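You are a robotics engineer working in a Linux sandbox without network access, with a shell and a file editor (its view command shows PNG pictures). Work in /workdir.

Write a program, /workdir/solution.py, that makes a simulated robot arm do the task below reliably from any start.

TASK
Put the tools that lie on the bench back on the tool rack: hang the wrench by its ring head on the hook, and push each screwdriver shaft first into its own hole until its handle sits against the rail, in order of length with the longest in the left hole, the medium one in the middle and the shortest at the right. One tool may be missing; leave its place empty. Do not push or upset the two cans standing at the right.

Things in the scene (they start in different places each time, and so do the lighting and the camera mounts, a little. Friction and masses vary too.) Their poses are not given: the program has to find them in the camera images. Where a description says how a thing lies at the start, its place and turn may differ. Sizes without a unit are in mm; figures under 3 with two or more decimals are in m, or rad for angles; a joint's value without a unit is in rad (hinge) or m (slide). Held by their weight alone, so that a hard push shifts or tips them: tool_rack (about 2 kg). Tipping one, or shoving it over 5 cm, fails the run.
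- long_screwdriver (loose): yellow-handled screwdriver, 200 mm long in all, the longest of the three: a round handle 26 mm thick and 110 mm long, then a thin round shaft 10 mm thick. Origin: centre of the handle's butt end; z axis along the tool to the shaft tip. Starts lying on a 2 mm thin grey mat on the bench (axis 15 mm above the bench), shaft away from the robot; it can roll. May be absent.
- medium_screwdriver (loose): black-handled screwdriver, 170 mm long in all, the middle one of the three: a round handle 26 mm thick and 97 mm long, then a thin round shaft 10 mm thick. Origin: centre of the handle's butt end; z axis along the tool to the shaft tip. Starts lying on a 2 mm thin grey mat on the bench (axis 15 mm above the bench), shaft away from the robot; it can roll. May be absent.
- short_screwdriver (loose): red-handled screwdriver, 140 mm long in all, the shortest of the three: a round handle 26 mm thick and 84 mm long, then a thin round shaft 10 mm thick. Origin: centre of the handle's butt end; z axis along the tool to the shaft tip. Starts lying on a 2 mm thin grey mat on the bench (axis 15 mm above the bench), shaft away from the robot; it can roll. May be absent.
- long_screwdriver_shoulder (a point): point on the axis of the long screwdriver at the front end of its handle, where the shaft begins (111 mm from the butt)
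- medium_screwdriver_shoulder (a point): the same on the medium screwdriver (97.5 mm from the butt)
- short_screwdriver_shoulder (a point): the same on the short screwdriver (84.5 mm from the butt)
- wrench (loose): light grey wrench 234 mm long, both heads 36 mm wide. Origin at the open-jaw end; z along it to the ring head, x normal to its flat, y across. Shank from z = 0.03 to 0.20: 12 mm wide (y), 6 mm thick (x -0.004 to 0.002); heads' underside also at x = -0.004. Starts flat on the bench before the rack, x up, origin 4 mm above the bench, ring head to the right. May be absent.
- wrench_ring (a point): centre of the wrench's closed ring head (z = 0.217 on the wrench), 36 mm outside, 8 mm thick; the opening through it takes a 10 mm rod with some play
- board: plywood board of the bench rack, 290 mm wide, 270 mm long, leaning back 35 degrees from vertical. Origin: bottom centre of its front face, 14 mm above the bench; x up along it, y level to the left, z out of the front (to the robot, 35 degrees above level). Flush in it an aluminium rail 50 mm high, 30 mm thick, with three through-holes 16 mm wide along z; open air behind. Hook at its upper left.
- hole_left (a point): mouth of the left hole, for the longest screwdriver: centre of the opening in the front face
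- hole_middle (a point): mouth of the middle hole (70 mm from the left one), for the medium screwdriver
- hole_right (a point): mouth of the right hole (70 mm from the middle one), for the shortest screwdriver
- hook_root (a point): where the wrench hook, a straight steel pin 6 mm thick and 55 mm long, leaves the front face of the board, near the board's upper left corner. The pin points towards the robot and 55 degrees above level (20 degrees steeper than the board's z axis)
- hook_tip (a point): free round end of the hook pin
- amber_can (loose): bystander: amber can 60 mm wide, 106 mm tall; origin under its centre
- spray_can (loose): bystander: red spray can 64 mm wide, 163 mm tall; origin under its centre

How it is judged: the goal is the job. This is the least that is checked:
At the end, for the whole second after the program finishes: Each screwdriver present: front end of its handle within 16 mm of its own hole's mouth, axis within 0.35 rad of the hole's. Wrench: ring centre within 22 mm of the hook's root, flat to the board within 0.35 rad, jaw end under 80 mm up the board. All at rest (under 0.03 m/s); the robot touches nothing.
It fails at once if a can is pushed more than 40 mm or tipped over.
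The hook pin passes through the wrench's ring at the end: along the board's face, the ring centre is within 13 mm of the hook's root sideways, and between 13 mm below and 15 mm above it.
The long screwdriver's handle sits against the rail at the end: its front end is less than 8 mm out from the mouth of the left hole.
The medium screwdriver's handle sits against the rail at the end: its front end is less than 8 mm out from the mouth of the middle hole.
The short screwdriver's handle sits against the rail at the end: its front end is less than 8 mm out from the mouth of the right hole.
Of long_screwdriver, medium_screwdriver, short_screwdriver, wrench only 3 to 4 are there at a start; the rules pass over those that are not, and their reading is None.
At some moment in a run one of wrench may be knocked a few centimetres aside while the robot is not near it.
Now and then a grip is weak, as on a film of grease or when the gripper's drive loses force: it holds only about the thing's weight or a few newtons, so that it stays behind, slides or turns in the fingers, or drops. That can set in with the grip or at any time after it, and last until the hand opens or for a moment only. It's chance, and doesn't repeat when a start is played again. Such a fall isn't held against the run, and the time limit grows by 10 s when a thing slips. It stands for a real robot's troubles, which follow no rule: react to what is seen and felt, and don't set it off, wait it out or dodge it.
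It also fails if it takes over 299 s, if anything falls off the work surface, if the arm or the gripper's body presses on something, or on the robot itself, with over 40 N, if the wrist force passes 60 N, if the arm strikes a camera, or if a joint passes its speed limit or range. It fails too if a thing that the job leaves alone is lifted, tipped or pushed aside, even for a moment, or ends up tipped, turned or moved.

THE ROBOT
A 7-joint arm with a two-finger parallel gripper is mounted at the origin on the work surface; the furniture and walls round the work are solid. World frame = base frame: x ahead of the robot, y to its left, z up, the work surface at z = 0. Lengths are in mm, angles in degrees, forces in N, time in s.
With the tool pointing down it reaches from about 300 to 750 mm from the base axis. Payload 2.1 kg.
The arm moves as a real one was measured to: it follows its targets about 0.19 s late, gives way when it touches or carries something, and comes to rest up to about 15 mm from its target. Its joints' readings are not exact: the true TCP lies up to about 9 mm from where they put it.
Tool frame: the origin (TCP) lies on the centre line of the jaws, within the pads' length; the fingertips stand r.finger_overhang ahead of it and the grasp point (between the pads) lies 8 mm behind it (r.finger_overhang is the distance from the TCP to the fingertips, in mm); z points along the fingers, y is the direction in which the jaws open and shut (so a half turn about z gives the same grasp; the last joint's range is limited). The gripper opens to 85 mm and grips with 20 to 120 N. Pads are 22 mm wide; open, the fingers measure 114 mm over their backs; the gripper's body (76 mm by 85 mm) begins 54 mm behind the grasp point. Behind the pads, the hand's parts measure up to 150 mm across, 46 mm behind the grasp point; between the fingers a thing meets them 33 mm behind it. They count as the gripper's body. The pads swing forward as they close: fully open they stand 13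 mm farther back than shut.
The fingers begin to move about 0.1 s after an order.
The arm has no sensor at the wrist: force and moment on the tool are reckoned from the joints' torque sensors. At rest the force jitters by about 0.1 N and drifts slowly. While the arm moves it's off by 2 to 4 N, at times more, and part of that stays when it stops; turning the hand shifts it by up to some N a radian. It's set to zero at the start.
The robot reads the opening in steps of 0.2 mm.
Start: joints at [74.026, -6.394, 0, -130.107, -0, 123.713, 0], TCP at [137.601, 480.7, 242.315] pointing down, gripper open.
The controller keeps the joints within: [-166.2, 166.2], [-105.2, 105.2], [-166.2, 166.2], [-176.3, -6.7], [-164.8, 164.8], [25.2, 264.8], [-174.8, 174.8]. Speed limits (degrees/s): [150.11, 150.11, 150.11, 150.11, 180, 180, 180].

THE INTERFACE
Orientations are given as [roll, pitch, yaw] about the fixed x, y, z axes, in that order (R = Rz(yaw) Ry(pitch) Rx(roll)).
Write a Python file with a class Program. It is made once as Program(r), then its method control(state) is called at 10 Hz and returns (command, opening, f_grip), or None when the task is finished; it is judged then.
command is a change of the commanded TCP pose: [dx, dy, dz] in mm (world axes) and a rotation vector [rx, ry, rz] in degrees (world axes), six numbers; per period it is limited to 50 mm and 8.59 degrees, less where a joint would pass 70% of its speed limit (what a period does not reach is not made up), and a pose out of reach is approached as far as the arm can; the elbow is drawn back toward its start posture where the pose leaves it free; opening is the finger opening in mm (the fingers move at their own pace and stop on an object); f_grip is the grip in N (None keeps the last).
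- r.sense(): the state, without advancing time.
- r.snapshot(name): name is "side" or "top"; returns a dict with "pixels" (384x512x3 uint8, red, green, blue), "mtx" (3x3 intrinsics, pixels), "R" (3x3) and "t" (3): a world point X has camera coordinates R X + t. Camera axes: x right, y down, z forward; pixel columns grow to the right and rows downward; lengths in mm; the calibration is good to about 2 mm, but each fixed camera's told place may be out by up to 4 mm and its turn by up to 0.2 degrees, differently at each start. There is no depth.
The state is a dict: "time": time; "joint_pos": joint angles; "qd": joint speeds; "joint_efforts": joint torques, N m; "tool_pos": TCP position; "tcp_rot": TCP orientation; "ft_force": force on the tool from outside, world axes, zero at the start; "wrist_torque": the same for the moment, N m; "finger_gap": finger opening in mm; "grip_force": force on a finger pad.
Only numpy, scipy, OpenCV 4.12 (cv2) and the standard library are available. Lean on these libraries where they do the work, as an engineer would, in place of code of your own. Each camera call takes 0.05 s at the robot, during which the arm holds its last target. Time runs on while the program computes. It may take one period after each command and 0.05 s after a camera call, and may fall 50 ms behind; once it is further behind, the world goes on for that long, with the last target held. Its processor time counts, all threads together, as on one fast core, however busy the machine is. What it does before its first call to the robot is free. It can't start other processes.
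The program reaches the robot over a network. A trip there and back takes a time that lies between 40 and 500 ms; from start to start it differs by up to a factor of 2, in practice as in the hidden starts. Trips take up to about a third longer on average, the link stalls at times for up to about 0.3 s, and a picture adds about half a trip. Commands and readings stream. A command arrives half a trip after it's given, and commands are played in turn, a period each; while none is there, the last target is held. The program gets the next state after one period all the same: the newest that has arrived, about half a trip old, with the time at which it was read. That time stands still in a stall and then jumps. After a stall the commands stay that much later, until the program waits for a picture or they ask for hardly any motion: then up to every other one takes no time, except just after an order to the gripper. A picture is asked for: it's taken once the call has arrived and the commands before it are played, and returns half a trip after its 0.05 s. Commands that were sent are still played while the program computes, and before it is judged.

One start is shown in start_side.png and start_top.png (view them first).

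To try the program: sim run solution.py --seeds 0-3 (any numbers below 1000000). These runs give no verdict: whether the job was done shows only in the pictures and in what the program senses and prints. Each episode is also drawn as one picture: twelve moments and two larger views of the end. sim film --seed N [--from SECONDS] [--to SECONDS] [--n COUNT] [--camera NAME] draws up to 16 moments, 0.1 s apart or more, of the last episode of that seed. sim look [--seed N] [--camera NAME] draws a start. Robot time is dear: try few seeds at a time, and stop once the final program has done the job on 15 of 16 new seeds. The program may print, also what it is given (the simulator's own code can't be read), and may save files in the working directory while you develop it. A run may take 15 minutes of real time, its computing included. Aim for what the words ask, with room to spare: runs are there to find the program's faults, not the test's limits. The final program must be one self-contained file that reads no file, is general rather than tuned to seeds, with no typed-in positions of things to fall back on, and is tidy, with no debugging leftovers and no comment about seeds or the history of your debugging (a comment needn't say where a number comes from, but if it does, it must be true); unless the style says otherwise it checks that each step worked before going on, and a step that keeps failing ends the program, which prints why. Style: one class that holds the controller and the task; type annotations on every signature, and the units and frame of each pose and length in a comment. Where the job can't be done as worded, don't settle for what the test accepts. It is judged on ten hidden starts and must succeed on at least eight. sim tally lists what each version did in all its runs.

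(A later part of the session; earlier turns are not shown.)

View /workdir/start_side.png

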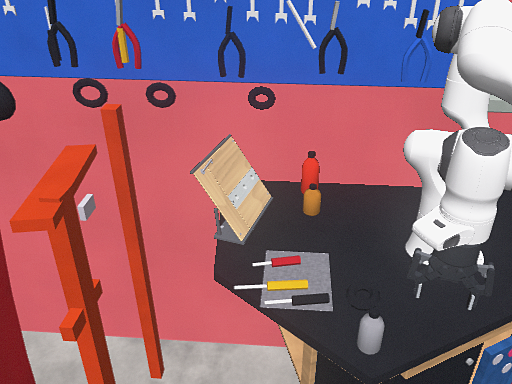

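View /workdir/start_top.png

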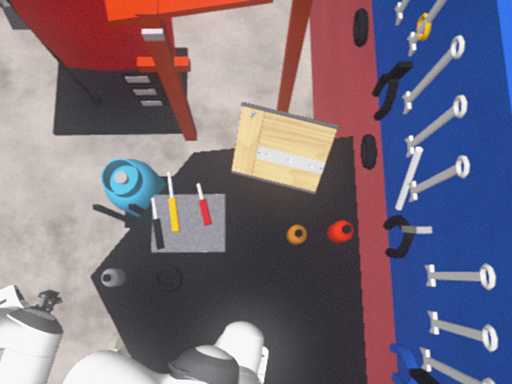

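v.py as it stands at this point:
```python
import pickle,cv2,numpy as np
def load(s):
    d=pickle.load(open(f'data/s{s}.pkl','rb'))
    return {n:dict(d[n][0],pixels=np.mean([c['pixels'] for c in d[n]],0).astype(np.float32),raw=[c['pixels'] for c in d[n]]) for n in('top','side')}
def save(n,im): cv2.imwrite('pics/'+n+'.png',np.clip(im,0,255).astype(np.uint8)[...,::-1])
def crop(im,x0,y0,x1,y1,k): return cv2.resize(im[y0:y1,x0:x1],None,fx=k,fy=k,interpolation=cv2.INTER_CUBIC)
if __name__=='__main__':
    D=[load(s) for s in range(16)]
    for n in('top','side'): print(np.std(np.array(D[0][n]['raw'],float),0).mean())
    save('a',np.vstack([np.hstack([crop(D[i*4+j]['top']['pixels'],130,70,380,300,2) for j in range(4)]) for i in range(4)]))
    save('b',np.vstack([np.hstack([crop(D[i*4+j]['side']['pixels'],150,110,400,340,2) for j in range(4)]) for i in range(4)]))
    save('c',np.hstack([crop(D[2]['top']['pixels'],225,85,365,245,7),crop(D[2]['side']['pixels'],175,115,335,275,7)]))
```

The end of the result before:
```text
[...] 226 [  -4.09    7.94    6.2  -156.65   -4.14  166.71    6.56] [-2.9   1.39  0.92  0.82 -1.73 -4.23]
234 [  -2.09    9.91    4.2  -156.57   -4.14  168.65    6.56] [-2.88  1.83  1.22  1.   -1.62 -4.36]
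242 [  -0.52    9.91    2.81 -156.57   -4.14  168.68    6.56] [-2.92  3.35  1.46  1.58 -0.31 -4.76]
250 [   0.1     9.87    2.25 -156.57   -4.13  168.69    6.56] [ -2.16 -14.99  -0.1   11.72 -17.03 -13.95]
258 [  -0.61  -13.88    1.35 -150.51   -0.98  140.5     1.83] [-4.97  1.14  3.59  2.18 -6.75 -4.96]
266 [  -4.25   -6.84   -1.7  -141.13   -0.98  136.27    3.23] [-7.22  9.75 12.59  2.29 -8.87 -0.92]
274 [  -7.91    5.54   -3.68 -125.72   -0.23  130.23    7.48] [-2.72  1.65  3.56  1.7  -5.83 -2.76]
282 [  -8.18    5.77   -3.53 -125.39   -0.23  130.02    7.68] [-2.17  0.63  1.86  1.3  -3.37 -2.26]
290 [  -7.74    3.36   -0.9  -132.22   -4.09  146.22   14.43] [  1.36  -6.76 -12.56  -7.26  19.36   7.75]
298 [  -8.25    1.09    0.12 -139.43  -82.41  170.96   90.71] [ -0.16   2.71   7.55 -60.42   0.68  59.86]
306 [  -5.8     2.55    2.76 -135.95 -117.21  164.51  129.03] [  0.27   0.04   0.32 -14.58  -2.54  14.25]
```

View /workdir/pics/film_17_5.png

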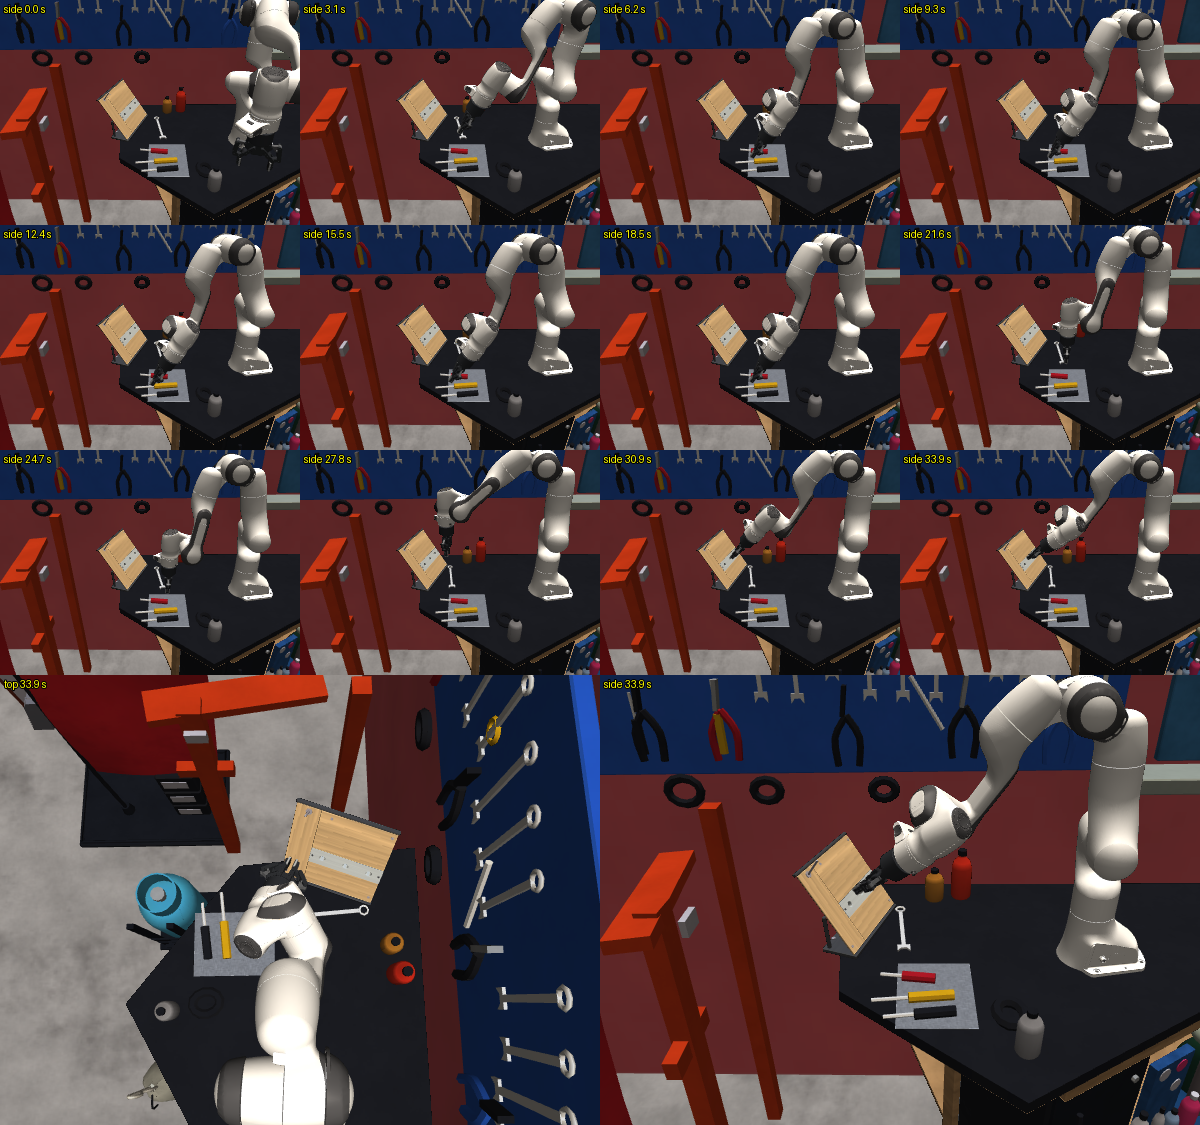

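```bash
cd /workdir; cat > head.py <<'E'
"""Hang the wrench on the rack's hook and push the screwdrivers into their holes.

Lengths are in mm, angles in degrees, forces in N. A pose is a 4x4 matrix. Frames:
  world  the robot's base: x ahead, y left, z up, the bench at z = 0
  hand   origin at the TCP, z along the fingers, y along the jaws' travel
  board  origin at the bottom centre of its face, x up along it, y left, z out of it
  tool   origin at the butt or jaw end, z to the tip or ring, x up as it lay on the bench
"""
from collections import deque
from collections.abc import Generator, Sequence
from itertools import product
from typing import Any

import cv2
import numpy as np
from numpy.typing import ArrayLike
from scipy.optimize import least_squares
from scipy.spatial.transform import Rotation

Array = np.ndarray
View = dict[str, Any]  # a snapshot, with the maps that make_view adds
Command = tuple[Array, float, float]  # pose step (world, mm and degrees), opening (mm), grip (N)
Steps = Generator[Command, None, Any]  # an action: yields one command per control period

# Colour maps made of each picture.
WHITE, YELLOW, RED, BLACK = range(4)

# Tools, in the order of work; mm in the tool frame. "lead" is the z of the tip or of the
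# ring's centre, "hold" the z at which it is gripped, "width" its thickness there.
WRENCH = "wrench"
TOOLS = {
    WRENCH: {"colour": WHITE, "lead": 217.0, "hold": 112.0, "width": 12.0},
    "short screwdriver": {"colour": RED, "lead": 140.0, "hold": 40.0, "width": 26.0, "shoulder": 84.5},
    "medium screwdriver": {"colour": BLACK, "lead": 170.0, "hold": 53.0, "width": 26.0, "shoulder": 97.5},
    "long screwdriver": {"colour": YELLOW, "lead": 200.0, "hold": 66.0, "width": 26.0, "shoulder": 111.0},
}
HANDLE_RADIUS, SHAFT_RADIUS = 13.0, 5.0  # mm
RING_OUTER, RING_INNER = 18.0, 9.0  # radii, mm

# The rack's build; mm in the board frame. What the task does not state was measured in
# rectified pictures of the rack. Where the rack stands is found anew in every run.
BOARD_LEAN = 35.0  # degrees back from vertical
BOARD_FOOT = 14.0  # world z of the board's origin, mm
WOOD_LENGTH, WOOD_HALF_WIDTH = 263.0, 143.0  # the plywood that shows
RAIL_LOW, RAIL_HIGH, RAIL_END = 79.5, 131.5, 72.0  # x of its long edges, y of its left end
HOLES = {
    "long screwdriver": np.array([105.5, 35.0, 0.0]),
    "medium screwdriver": np.array([105.5, -35.0, 0.0]),
    "short screwdriver": np.array([105.5, -105.0, 0.0]),
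}
HOOK_ROOT = np.array([245.0, 105.0, 0.0])
HOOK_AXIS = np.array([np.sin(np.radians(20)), 0.0, np.cos(np.radians(20))])
HOOK_LENGTH = 55.0

# Cans: OpenCV hue of the paint, height in mm.
CANS = ((2, 163.0), (17, 106.0))
CAN_RADIUS = 32.0  # mm

# The part of the bench that is searched, as a grid of world points (mm).
CELL = 3.0
BENCH_X, BENCH_Y = np.meshgrid(np.arange(200, 740, CELL), np.arange(-400, 440, CELL), indexing="ij")

X, Y, Z = np.eye(3)


# ---------------------------------------------------------------- geometry

def pose(position: ArrayLike = (0, 0, 0), turn: ArrayLike = (0, 0, 0)) -> Array:
    """Pose(s) from a position (mm) and a rotation vector (degrees), both in the parent frame."""
    rotation = Rotation.from_rotvec(np.array(turn, float), degrees=True).as_matrix()
    result = np.zeros(rotation.shape[:-2] + (4, 4))
    result[..., :3, :3], result[..., :3, 3], result[..., 3, 3] = rotation, position, 1
    return result


def apply(frame: Array, points: ArrayLike) -> Array:
    """Points given in `frame`, in its parent frame (mm)."""
    return np.asarray(points) @ frame[:3, :3].T + frame[:3, 3]


def unit(vectors: Array) -> Array:
    """The vectors scaled to length one."""
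    return vectors / np.maximum(np.linalg.norm(vectors, axis=-1, keepdims=True), 1e-9)


def difference(goal: Array, start: Array) -> Array:
    """Shift (mm) and rotation vector (degrees) from one pose to another, in their parent's axes."""
    turn = Rotation.from_matrix(goal[:3, :3] @ start[:3, :3].T).as_rotvec(degrees=True)
    return np.r_[goal[:3, 3] - start[:3, 3], turn]


def nudged(frame: Array, pivot: Array, change: Array) -> Array:
    """`frame` shifted (mm) and turned (degrees) about `pivot` (mm), all in its own axes."""
    return frame @ pose(pivot + change[..., :3], change[..., 3:]) @ pose(-pivot)


def heading(vector: Array) -> float:
    """Direction of a world vector about the vertical, degrees from x."""
    return float(np.degrees(np.arctan2(vector[1], vector[0])))


def wrapped(angle: float) -> float:
    """The angle within +-180 degrees."""
    return (angle + 180) % 360 - 180


def lying(position: ArrayLike, yaw: float) -> Array:
    """World pose of a level tool with its origin at `position` (world, mm), heading `yaw`."""
    return pose(position, yaw * Z) @ pose(turn=180 * unit(X + Z))


def hand_pose(position: ArrayLike, yaw: float, tilt: float = 0.0, roll: float = 0.0) -> Array:
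    """World pose of the hand at `position` (world, mm): down, the fingers tilted towards `yaw`."""
    return pose(position, yaw * Z) @ pose(turn=-tilt * Y) @ pose(turn=(180 + roll) * X)


def hand_angles(hand: Array) -> Array:
    """Yaw, tilt and roll of a world pose of the hand; the yaw is one the last joint can reach."""
    roll, pitch, yaw = Rotation.from_matrix(hand[:3, :3]).as_euler("xyz", degrees=True)
    bearing = heading(hand[:3, 3])
    return np.array([bearing + wrapped(yaw - bearing), -pitch, wrapped(roll - 180)])


def board_pose(x: float, y: float, yaw: float) -> Array:
    """World pose of the board with its origin over (x, y) (world, mm)."""
    return pose((x, y, BOARD_FOOT), yaw * Z) @ pose(turn=(BOARD_LEAN - 90) * Y)


def jacobian(joints: Array, tcp: Array) -> Array:
    """Motion of the TCP (at `tcp`; world, mm and degrees) per degree of each joint."""
    # Modified Denavit-Hartenberg table: a (mm), d (mm), alpha (degrees).
    links = ((0, 333, 0), (0, 0, -90), (0, 316, 90), (82.5, 0, 90), (-82.5, 384, -90), (0, 0, 90), (88, 0, 90))
    frame, columns = np.eye(4), []
    for (a, d, alpha), angle in zip(links, joints):
        frame = frame @ pose(a * X, alpha * X) @ pose(d * Z, angle * Z)
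        columns.append(np.r_[np.radians(np.cross(frame[:3, 2], tcp - frame[:3, 3])), frame[:3, 2]])
    return np.array(columns).T


# ---------------------------------------------------------------- pictures

def eye(view: View) -> Array:
    """The camera's centre (world, mm)."""
    return -view["R"].T @ view["t"]


def corrected(view: View, error: Array) -> View:
    """The view with its camera shifted (mm) and turned (degrees), in world axes."""
    rotation = view["R"] @ pose(turn=error[3:])[:3, :3]
    return {**view, "R": rotation, "t": -rotation @ (eye(view) + error[:3])}


def project(view: View, points: Array) -> Array:
    """Pixels (column, row) of world points (mm)."""
    image = (points @ view["R"].T + view["t"]) @ view["mtx"].T
    return image[..., :2] / image[..., 2:]


def unproject(view: View, pixels: Array, height: float) -> Array:
    """World points (mm) at world z = `height` that are seen at `pixels`."""
    rays = np.c_[pixels, np.ones(len(pixels))] @ np.linalg.inv(view["mtx"]).T @ view["R"]
    return eye(view) + rays * (height - eye(view)[2]) / rays[:, 2:]


def sample(image: Array, pixels: Array) -> Array:
    """The image's values at a two-dimensional array of pixels."""
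    return cv2.remap(image, pixels.astype(np.float32), None, cv2.INTER_LINEAR)


def ramp(values: Array, zero: float, one: float) -> Array:
    """A soft threshold that goes from 0 at `zero` to 1 at `one`."""
    return np.clip((values - zero) / (one - zero), 0, 1)


def make_view(shot: View, empty: Array | None) -> View:
    """Add two maps per colour to a snapshot; `empty` is the same scene without tools.

    "tone" is linear in the pixel values and locates edges; "match" (0 to 1) tells whether a
    pixel may show a tool's part of that colour.
    """
    pixels = shot["pixels"].astype(np.float32)
    red, green, blue = cv2.split(pixels)
    low, high = np.minimum(np.minimum(red, green), blue), np.maximum(np.maximum(red, green), blue)
    ridge = cv2.morphologyEx(low, cv2.MORPH_TOPHAT, np.ones((13, 13), np.uint8))
    match = cv2.merge([
        ramp(low, 110, 170) * ramp(high - low, 70, 35) * ramp(ridge, 8, 30),
        ramp((green - blue) / (red + 20), 0.35, 0.55),
        ramp((red - green) / (red + 20), 0.5, 0.65),
        ramp(high, 125, 90) * ramp(high - low, 50, 25),
    ])
    if empty is not None:
        # The cameras set their own exposure, so the empty scene's levels are mapped to this picture's.
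        before, now = empty[::3, ::3].ravel(), pixels[::3, ::3].ravel()
        groups = np.array_split(np.argsort(before), 16)
        expected = np.interp(empty, [0] + [np.median(before[g]) for g in groups] + [256],
                             [0] + [np.median(now[g]) for g in groups] + [256])
        change = np.linalg.norm(cv2.GaussianBlur(pixels - expected.astype(np.float32), (3, 3), 0), axis=2)
        match *= cv2.merge([ramp(change, 15, 40)] * 3 + [ramp(change, 4, 16)])
    return {**shot, "tone": cv2.merge([low, green - blue, red - green, 255 - high]), "match": match}


def find_edges(view: View, points: Array, outward: Array, colours: Array,
               span: float) -> tuple[Array, Array, Array]:
    """Where each colour ends, within `span` pixels of outline points (world, mm).

    Returns the edges' pixels, their normals in the picture and weights from 0 to 1.
    """
    pixels = project(view, points)
    normals = unit(project(view, points + outward) - pixels)
    steps = np.arange(-span, span + 0.01, 0.25)
    profiles = sample(view["tone"], pixels[:, None] + normals[:, None] * steps[:, None])
    profiles = profiles[np.arange(len(points)), :, colours]
    fall = profiles[:, :-4] - profiles[:, 4:]
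    strength = fall.max(axis=1)
    peak = np.maximum(fall - 0.5 * strength[:, None], 0) + 1e-6
    offsets = peak @ steps[2:-2] / peak.sum(axis=1)
    return pixels + normals * offsets[:, None], normals, ramp(strength, 8, 35)


# ---------------------------------------------------------------- the rack and the cans

def guess_board(top: View) -> Array:
    """Rough x, y (world, mm) and yaw of the board, from the largest patch of plywood."""
    wood = cv2.inRange(cv2.cvtColor(top["pixels"], cv2.COLOR_RGB2HSV), (13, 45, 80), (34, 160, 255))
    wood = cv2.morphologyEx(wood, cv2.MORPH_OPEN, np.ones((3, 3), np.uint8))
    patches, _ = cv2.findContours(wood, cv2.RETR_EXTERNAL, cv2.CHAIN_APPROX_NONE)
    if not patches:
        raise RuntimeError("the rack is not in sight")
    corners = cv2.approxPolyN(cv2.convexHull(max(patches, key=cv2.contourArea)), 4).reshape(4, 2)
    corners = unproject(top, corners, BOARD_FOOT)
    foot = corners[np.argsort(corners[:, 0])[:2]]
    right, left = foot[np.argsort(foot[:, 1])]
    return np.r_[foot.mean(axis=0)[:2], heading(left - right) - 90]


def fit_board(views: Sequence[View], place: Array, camera_play: float) -> tuple[Array, Array]:
    """Fit the board's x, y (world, mm) and yaw to the plywood's edges, starting at `place`.

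    Also returns a correction for each camera (see `corrected`) that makes the cameras agree
    at the rack; `camera_play` scales how large these may be.
    """
    half, length = WOOD_HALF_WIDTH, WOOD_LENGTH
    edges = (  # ends (board x, y; mm), direction out of the wood, number of samples
        ((0, 10 - half), (0, half - 10), -X, 40), ((length, 10 - half), (length, 20), X, 40),
        ((10, half), (length - 10, half), Y, 40), ((10, -half), (RAIL_LOW - 8, -half), -Y, 15),
        ((RAIL_HIGH + 8, -half), (length - 10, -half), -Y, 25),
        ((RAIL_LOW, 10 - half), (RAIL_LOW, RAIL_END - 10), X, 40),
        ((RAIL_HIGH, 10 - half), (RAIL_HIGH, RAIL_END - 10), -X, 40),
        ((RAIL_LOW + 8, RAIL_END), (RAIL_HIGH - 8, RAIL_END), -Y, 10))
    points = np.vstack([np.linspace((*a, 0), (*b, 0), n) for a, b, _, n in edges])
    normals = np.vstack([np.tile(out, (n, 1)) for _, _, out, n in edges])
    spread = camera_play * np.tile([2.0] * 3 + [0.08] * 3, len(views))  # mm, degrees

    def cameras(guess: Array) -> list[View]:
        return [corrected(view, error) for view, error in zip(views, guess[3:].reshape(-1, 6))]

    def residuals(guess: Array, seen: list[tuple[Array, Array, Array]]) -> Array:
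        world = apply(board_pose(*guess[:3]), points)
        misses = [((project(view, world) - pixels) * across).sum(axis=1) * weights
                  for view, (pixels, across, weights) in zip(cameras(guess), seen)]
        return np.r_[np.arctan(np.concatenate(misses)), guess[3:] / spread]

    fit = np.r_[place, np.zeros(6 * len(views))]
    for span in (7.0, 3.0, 2.5):
        board, found = board_pose(*fit[:3]), []
        for view in cameras(fit):
            outward = across_sight(normals, np.cross(normals, Z), points - apply(np.linalg.inv(board), eye(view)))
            found.append(find_edges(view, apply(board, points), outward @ board[:3, :3].T,
                                    np.full(len(points), YELLOW), span))
        fit = least_squares(residuals, fit, args=(found,), max_nfev=15).x
    if np.mean([weights > 0.2 for _, _, weights in found]) < 0.5:
        raise RuntimeError("the rack's outline does not fit the pictures")
    return fit[:3], fit[3:].reshape(-1, 6)


def find_cans(top: View) -> list[Array]:
    """The centre of each can's top (world, mm)."""
    hue, saturation, value = cv2.split(cv2.cvtColor(top["pixels"], cv2.COLOR_RGB2HSV).astype(np.int16))
    tops = []
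    for paint, height in CANS:
        mask = (abs((hue - paint + 90) % 180 - 90) < 7) & (saturation > 155) & (value > 90)
        grid = np.dstack([BENCH_X, BENCH_Y, np.full_like(BENCH_X, 0.5 * height)])
        disc = cv2.getStructuringElement(cv2.MORPH_ELLIPSE, (int(2 * CAN_RADIUS / CELL),) * 2)
        cover = cv2.filter2D(sample(mask.astype(np.float32), project(top, grid)), -1, disc / disc.sum(),
                             borderType=cv2.BORDER_CONSTANT)
        cover = cv2.morphologyEx(cover, cv2.MORPH_TOPHAT, np.ones((61, 1), np.uint8)) * (BENCH_Y < 0)
        if cover.max() > 0.3:
            tops.append(grid[cover > 0.9 * cover.max()].mean(axis=0) + 0.5 * height * Z)
    return tops


# ---------------------------------------------------------------- the tools

def across_sight(normals: Array, tangents: Array, sight: Array) -> Array:
    """Directions square to an edge and to the line of sight, on the side of the edge's normal."""
    across = unit(np.cross(tangents, sight))
    return across * np.sign((across * normals).sum(axis=1, keepdims=True))


def wrench_outline(sight: Array) -> tuple[Array, Array, Array]:
    """Points (mm), outward directions and colours of the outline seen along `sight`; tool frame."""
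    rim = [((0, 6 * side, z), side * Y, 2) for side in (-1, 1) for z in np.linspace(42, 190, 20)]
    rim += [((0, 18 * side, z), side * Y, 4) for side in (-1, 1) for z in (10, 17, 24)]
    for angle in np.radians(np.arange(-135, 136, 22.5)):
        radial = np.sin(angle) * Y + np.cos(angle) * Z
        rim.append((TOOLS[WRENCH]["lead"] * Z + RING_OUTER * radial, radial, 4))
    for angle in np.radians(np.arange(0, 360, 45)):
        radial = np.sin(angle) * Y + np.cos(angle) * Z
        rim.append((TOOLS[WRENCH]["lead"] * Z + RING_INNER * radial, -radial, 4))
    points, normals, tops = (np.array(column, float) for column in zip(*rim))
    # A wall that faces the camera ends at the far face, any other at the near one.
    points[:, 0] = np.where(normals @ sight * sight[0] < 0, tops, -4)
    return points, across_sight(normals, np.cross(normals, X), sight), np.full(len(points), WHITE)


def screwdriver_outline(name: str, sight: Array) -> tuple[Array, Array, Array]:
    """Points (mm), outward directions and colours of the outline seen along `sight`; tool frame."""
    tip, shoulder, colour = (TOOLS[name][key] for key in ("lead", "shoulder", "colour"))
    across = unit(np.cross(Z, sight))
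    ahead = np.cross(sight, across)
    bulge = unit(ahead * (1, 1, 0))
    rim = [((tip - SHAFT_RADIUS) * Z + SHAFT_RADIUS * ahead, ahead, WHITE)] * 2
    for out in (across, -across):
        rim += [(z * Z + HANDLE_RADIUS * out, out, colour) for z in np.linspace(8, shoulder - 8, 10)]
        rim += [(z * Z + SHAFT_RADIUS * out, out, WHITE) for z in np.linspace(shoulder + 12, tip - 7, 12)]
        rim += [(HANDLE_RADIUS * unit(k * out - bulge), -ahead, colour) for k in (0.15, 0.5)]
        rim += [(shoulder * Z + HANDLE_RADIUS * unit(out + bulge), ahead, colour)]
    points, outward, colours = (np.array(column) for column in zip(*rim))
    return points, outward, colours


def outline(name: str, tool: Array, view: View) -> tuple[Array, Array, Array]:
    """The outline (tool frame, mm) of a tool at a world pose, less what the hand hides."""
    camera = apply(np.linalg.inv(tool), eye(view))
    sight = unit(0.5 * TOOLS[name]["lead"] * Z - camera)
    points, outward, colours = wrench_outline(sight) if name == WRENCH else screwdriver_outline(name, sight)
    # Balls that cover the fingers, the gripper and the wrist: centre (hand frame) and radius, mm.
    balls = np.array([(0, side * y, z, radius) for side in (-1, 1)
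                      for y, z, radius in ((17, 0, 17), (20, -22, 19), (35, -55, 30))]
                     + [(0, 0, -z, 48) for z in range(95, 340, 40)], float)
    offsets = apply(np.linalg.inv(tool) @ view["hand"], balls[:, :3]) - points[:, None]
    rays = unit(camera - points)[:, None]
    along = np.maximum((offsets * rays).sum(axis=2, keepdims=True), 0)
    free = (np.linalg.norm(offsets - along * rays, axis=2) > balls[:, 3]).all(axis=1)
    return points[free], outward[free], colours[free]


def likeness(name: str, views: Sequence[View], tool: Array, trials: Array) -> Array:
    """How well (up to 1) the pictures show a tool at each of the world poses `trials`, near `tool`."""
    total, count = np.zeros(len(trials)), 0
    for view in views:
        points, outward, colours = outline(name, tool, view)
        if len(points):
            inside, outside = (
                sample(view["match"], project(view, (points + depth * outward) @ trials[:, :3, :3].mT
                                              + trials[:, None, :3, 3]))[:, np.arange(len(points)), colours]
                for depth in (-4.5, 6.0))  # mm from the outline
            total += (inside * (1 - outside)).sum(axis=1)
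            count += len(points)
    return total / max(count, 20)


def fit_tool(name: str, views: Sequence[View], tool: Array, pivot: Array, spread: ArrayLike) -> tuple[Array, float]:
    """Fit a tool's world pose to its edges, starting at `tool`; also returns its likeness.

    `spread` is the expected shift (mm) and turn (degrees) about `pivot` (mm), in the tool frame.
    """
    def residuals(change: Array, seen: list[tuple[View, Array, Array, Array, Array]]) -> Array:
        trial = nudged(tool, pivot, change)
        misses = [np.arctan(1.5 * ((project(view, apply(trial, points)) - pixels) * normals).sum(axis=1)) * weights
                  for view, points, pixels, normals, weights in seen]
        return np.concatenate(misses + [change / spread])

    fit, best = np.zeros(6), tool
    for span in (3.0, 2.0, 2.0):
        found = []
        for view in views:
            points, outward, colours = outline(name, best, view)
            if len(points):
                pixels, normals, weights = find_edges(view, apply(best, points), outward @ best[:3, :3].T,
                                                      colours, span)
                inside = sample(view["match"], (pixels - 1.3 * normals)[None])[0, np.arange(len(points)), colours]
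                found.append((view, points, pixels, normals, weights * inside))
        fit = least_squares(residuals, fit, args=(found,), x_scale=spread, max_nfev=10).x
        best = nudged(tool, pivot, fit)
    return best, float(likeness(name, views, best, best[None])[0])


def best_nearby(name: str, views: Sequence[View], tool: Array, pivot: Array, reach: ArrayLike) -> Array:
    """The likeliest world pose within `reach` (mm, degrees) of `tool`, about `pivot` (mm); tool frame."""
    axes = [np.linspace(-r, r, 2 * int(np.ceil(r / 3)) + 1) for r in reach]
    changes = np.array(list(product(*axes)))
    trials = nudged(tool, pivot, changes)
    return trials[np.argmax(likeness(name, views, tool, trials) - 5e-4 * np.linalg.norm(changes, axis=1))]


def find_on_bench(name: str, views: Sequence[View]) -> tuple[Array, float]:
    """The likeliest world pose of a tool that lies on the bench, and its likeness."""
    top, middle = views[0], 0.5 * TOOLS[name]["lead"] * Z
    grid = np.dstack([BENCH_X, BENCH_Y, np.full_like(BENCH_X, 4.0 if name == WRENCH else 14.5)])
    plan = cv2.split(cv2.morphologyEx(sample(top["match"], project(top, grid)), cv2.MORPH_TOPHAT,
                                      np.ones((15, 15), np.uint8)))
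    points, outward, colours = wrench_outline(-X) if name == WRENCH else screwdriver_outline(name, -X)
    radius = int((middle[2] + 30) / CELL)  # of the template, cells
    peaks = []
    for yaw in range(0, 360, 6):
        turned, response = lying((0, 0, 0), yaw) @ pose(-middle), np.zeros(BENCH_X.shape)
        for colour in set(colours):
            template = np.zeros((2 * radius + 1,) * 2, np.float32)
            for depth, sign in ((-4.5, 1), (7.0, -0.7)):  # mm from the outline
                cells = np.rint(apply(turned, (points + depth * outward)[colours == colour]) / CELL).astype(int)
                np.add.at(template, (cells[:, 0] + radius, cells[:, 1] + radius), sign)
            response += cv2.filter2D(plan[colour], -1, template, borderType=cv2.BORDER_CONSTANT)
        peaks.append((response.max(), yaw, pose(grid.reshape(-1, 3)[response.argmax()]) @ turned))
    best, best_score = np.eye(4), -1.0
    for _, _, rough in sorted(peaks, reverse=True)[:4]:
        start = best_nearby(name, views, rough, middle, (0, 3, 6, 3, 0, 0))
        tool, score = fit_tool(name, views, start, middle, (1, 5, 5, 5, 0.3, 0.01))
        if score > best_score:
            best, best_score = tool, score
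    return best, best_score


def tool_mask(name: str, tool: Array, view: View) -> Array:
    """The pixels that a tool at a world pose covers, with a margin."""
    mask = np.zeros(view["pixels"].shape[:2], np.uint8)
    for z in np.arange(0, TOOLS[name]["lead"] + 5, 5):
        thin = 45 < z < 195 if name == WRENCH else z > TOOLS[name]["shoulder"]
        cv2.circle(mask, np.rint(project(view, apply(tool, z * Z))).astype(int), 5 if thin else 8, 1, -1)
    return mask
E
cat > t1.py <<'E'
import pickle,time,sys
from head import *
from v import save,crop
np.set_printoptions(precision=2,suppress=True,linewidth=170)
cv2.setNumThreads(1)
def draw(view,items,box,k):
    im=np.ascontiguousarray(crop(view['pixels'],*box,k))
    for P in items:
        for u in project(view,P): cv2.circle(im,tuple(np.rint((u-box[:2]+.5)*k-.5).astype(int)),1,(0,255,0),-1)
    return im
if __name__=='__main__':
  out=[];E=[]
  for s in range(16):
    d=pickle.load(open(f'data/s{s}.pkl','rb')); t=time.process_time()
    V=[make_view(dict(d[n][0],hand=hand_pose((137,480,242),74)),None) for n in('top','side')]
    pl,er=fit_board(V,guess_board(V[0]),1); V=[corrected(v,e) for v,e in zip(V,er)];E.append(er.ravel())
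    cans=find_cans(V[0]); it=[np.array(cans)]; txt=''
    for n in TOOLS:
        T,sc=find_on_bench(n,V); txt+=' | %.2f %s'%(sc,apply(T,TOOLS[n]['hold']*Z).round(0))
        if sc>.3: it.append(apply(T,outline(n,T,V[0])[0]))
    print(s,pl,txt,len(cans),'%.1fs'%(time.process_time()-t))
    out.append(draw(V[0],it,(130,70,380,300),2))
  print(np.mean(E,0),np.std(E,0))
  save('a',np.vstack([np.hstack(out[i:i+4]) for i in range(0,16,4)]))
E
OMP_NUM_THREADS=1 python3 t1.py
```

View /workdir/pics/a.png

```text
0 [ 562.6  -139.65  -24.64]  | 0.92 [498. -69.   5.] | 0.90 [443.  73.  17.] | 0.83 [393. 248.  17.] | 0.80 [431. 165.  16.] 2 1.6s
1 [ 555.23 -104.37   -9.78]  | 0.92 [ 372. -128.    5.] | 0.77 [429. 127.  17.] | 0.41 [511. 242.  14.] | 0.91 [446. 224.  17.] 2 1.7s
2 [ 551.6  -137.15  -23.45]  | 0.92 [ 411. -185.    5.] | 0.77 [418. 246.  18.] | 0.42 [ 379. -232.   13.] | 0.89 [449. 156.  17.] 2 1.7s
3 [ 540.53 -143.39  -15.59]  | 0.29 [ 626. -215.    4.] | 0.70 [421. 220.  15.] | 0.74 [417. 160.  15.] | 0.90 [450.  73.  15.] 2 1.5s
4 [ 572.97 -129.29  -23.57]  | 0.91 [ 421. -134.    5.] | 0.78 [408. 167.  17.] | 0.84 [432.  86.  17.] | 0.78 [399. 245.  17.] 2 1.5s
5 [ 568.62 -116.93  -20.37]  | 0.92 [ 441. -114.    6.] | 0.92 [444. 111.  17.] | 0.73 [413. 240.  16.] | 0.79 [426. 183.  16.] 2 1.6s
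6 [ 558.25 -136.36  -19.  ]  | 0.94 [ 409. -122.    4.] | 0.65 [382. 252.  16.] | 0.87 [434. 125.  16.] | 0.86 [436. 203.  16.] 2 1.6s
7 [ 560.92 -111.11  -21.22]  | 0.26 [ 648. -188.    4.] | 0.71 [387. 232.  16.] | 0.96 [440. 170.  16.] | 0.91 [443.  84.  16.] 2 1.6s
8 [ 548.82 -109.31  -12.29]  | 0.94 [ 415. -137.    5.] | 0.57 [379. 244.  16.] | 0.79 [426.  79.  17.] | 0.75 [430. 184.  16.] 2 1.5s
9 [ 574.92 -136.62  -12.31]  | 0.93 [ 462. -109.    6.] | 0.50 [473. 244.  16.] | 0.84 [413. 130.  18.] | 0.81 [442. 229.  17.] 2 1.4s
10 [ 575.32 -141.65  -22.54]  | 0.91 [ 428. -169.    5.] | 0.49 [459.  74.  16.] | 0.84 [442.  79.  17.] | 0.71 [422. 152.  16.] 2 1.5s
11 [ 543.17 -131.31  -24.48]  | 0.91 [ 448. -123.    4.] | 0.83 [438. 159.  17.] | 0.93 [375. 252.  17.] | 0.85 [456.  73.  16.] 2 1.6s
12 [ 547.58 -108.78  -22.07]  | 0.92 [ 422. -131.    5.] | 0.74 [427. 177.  17.] | 0.80 [417. 121.  17.] | 0.90 [444. 253.  16.] 2 1.6s
13 [ 573.45 -113.96  -20.67]  | 0.93 [ 446. -106.    5.] | 0.72 [425.  72.  18.] | 0.89 [436. 141.  17.] | 0.80 [428. 232.  17.] 2 1.6s
14 [ 570.74 -130.52  -10.95]  | 0.91 [ 394. -164.    5.] | 0.83 [438. 240.  18.] | 0.86 [442.  81.  17.] | 0.82 [431. 156.  17.] 2 1.5s
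15 [ 564.11 -113.96  -24.19]  | 0.93 [ 412. -106.    5.] | 0.81 [434. 122.  17.] | 0.81 [385. 253.  17.] | 0.84 [416. 194.  16.] 2 1.5s
[ 0.61 -0.07 -0.39  0.    0.02  0.01 -0.61  0.07  2.07  0.05 -0.    0.01] [1.16 0.53 0.73 0.02 0.05 0.01 1.16 0.53 1.32 0.06 0.03 0.04]
```

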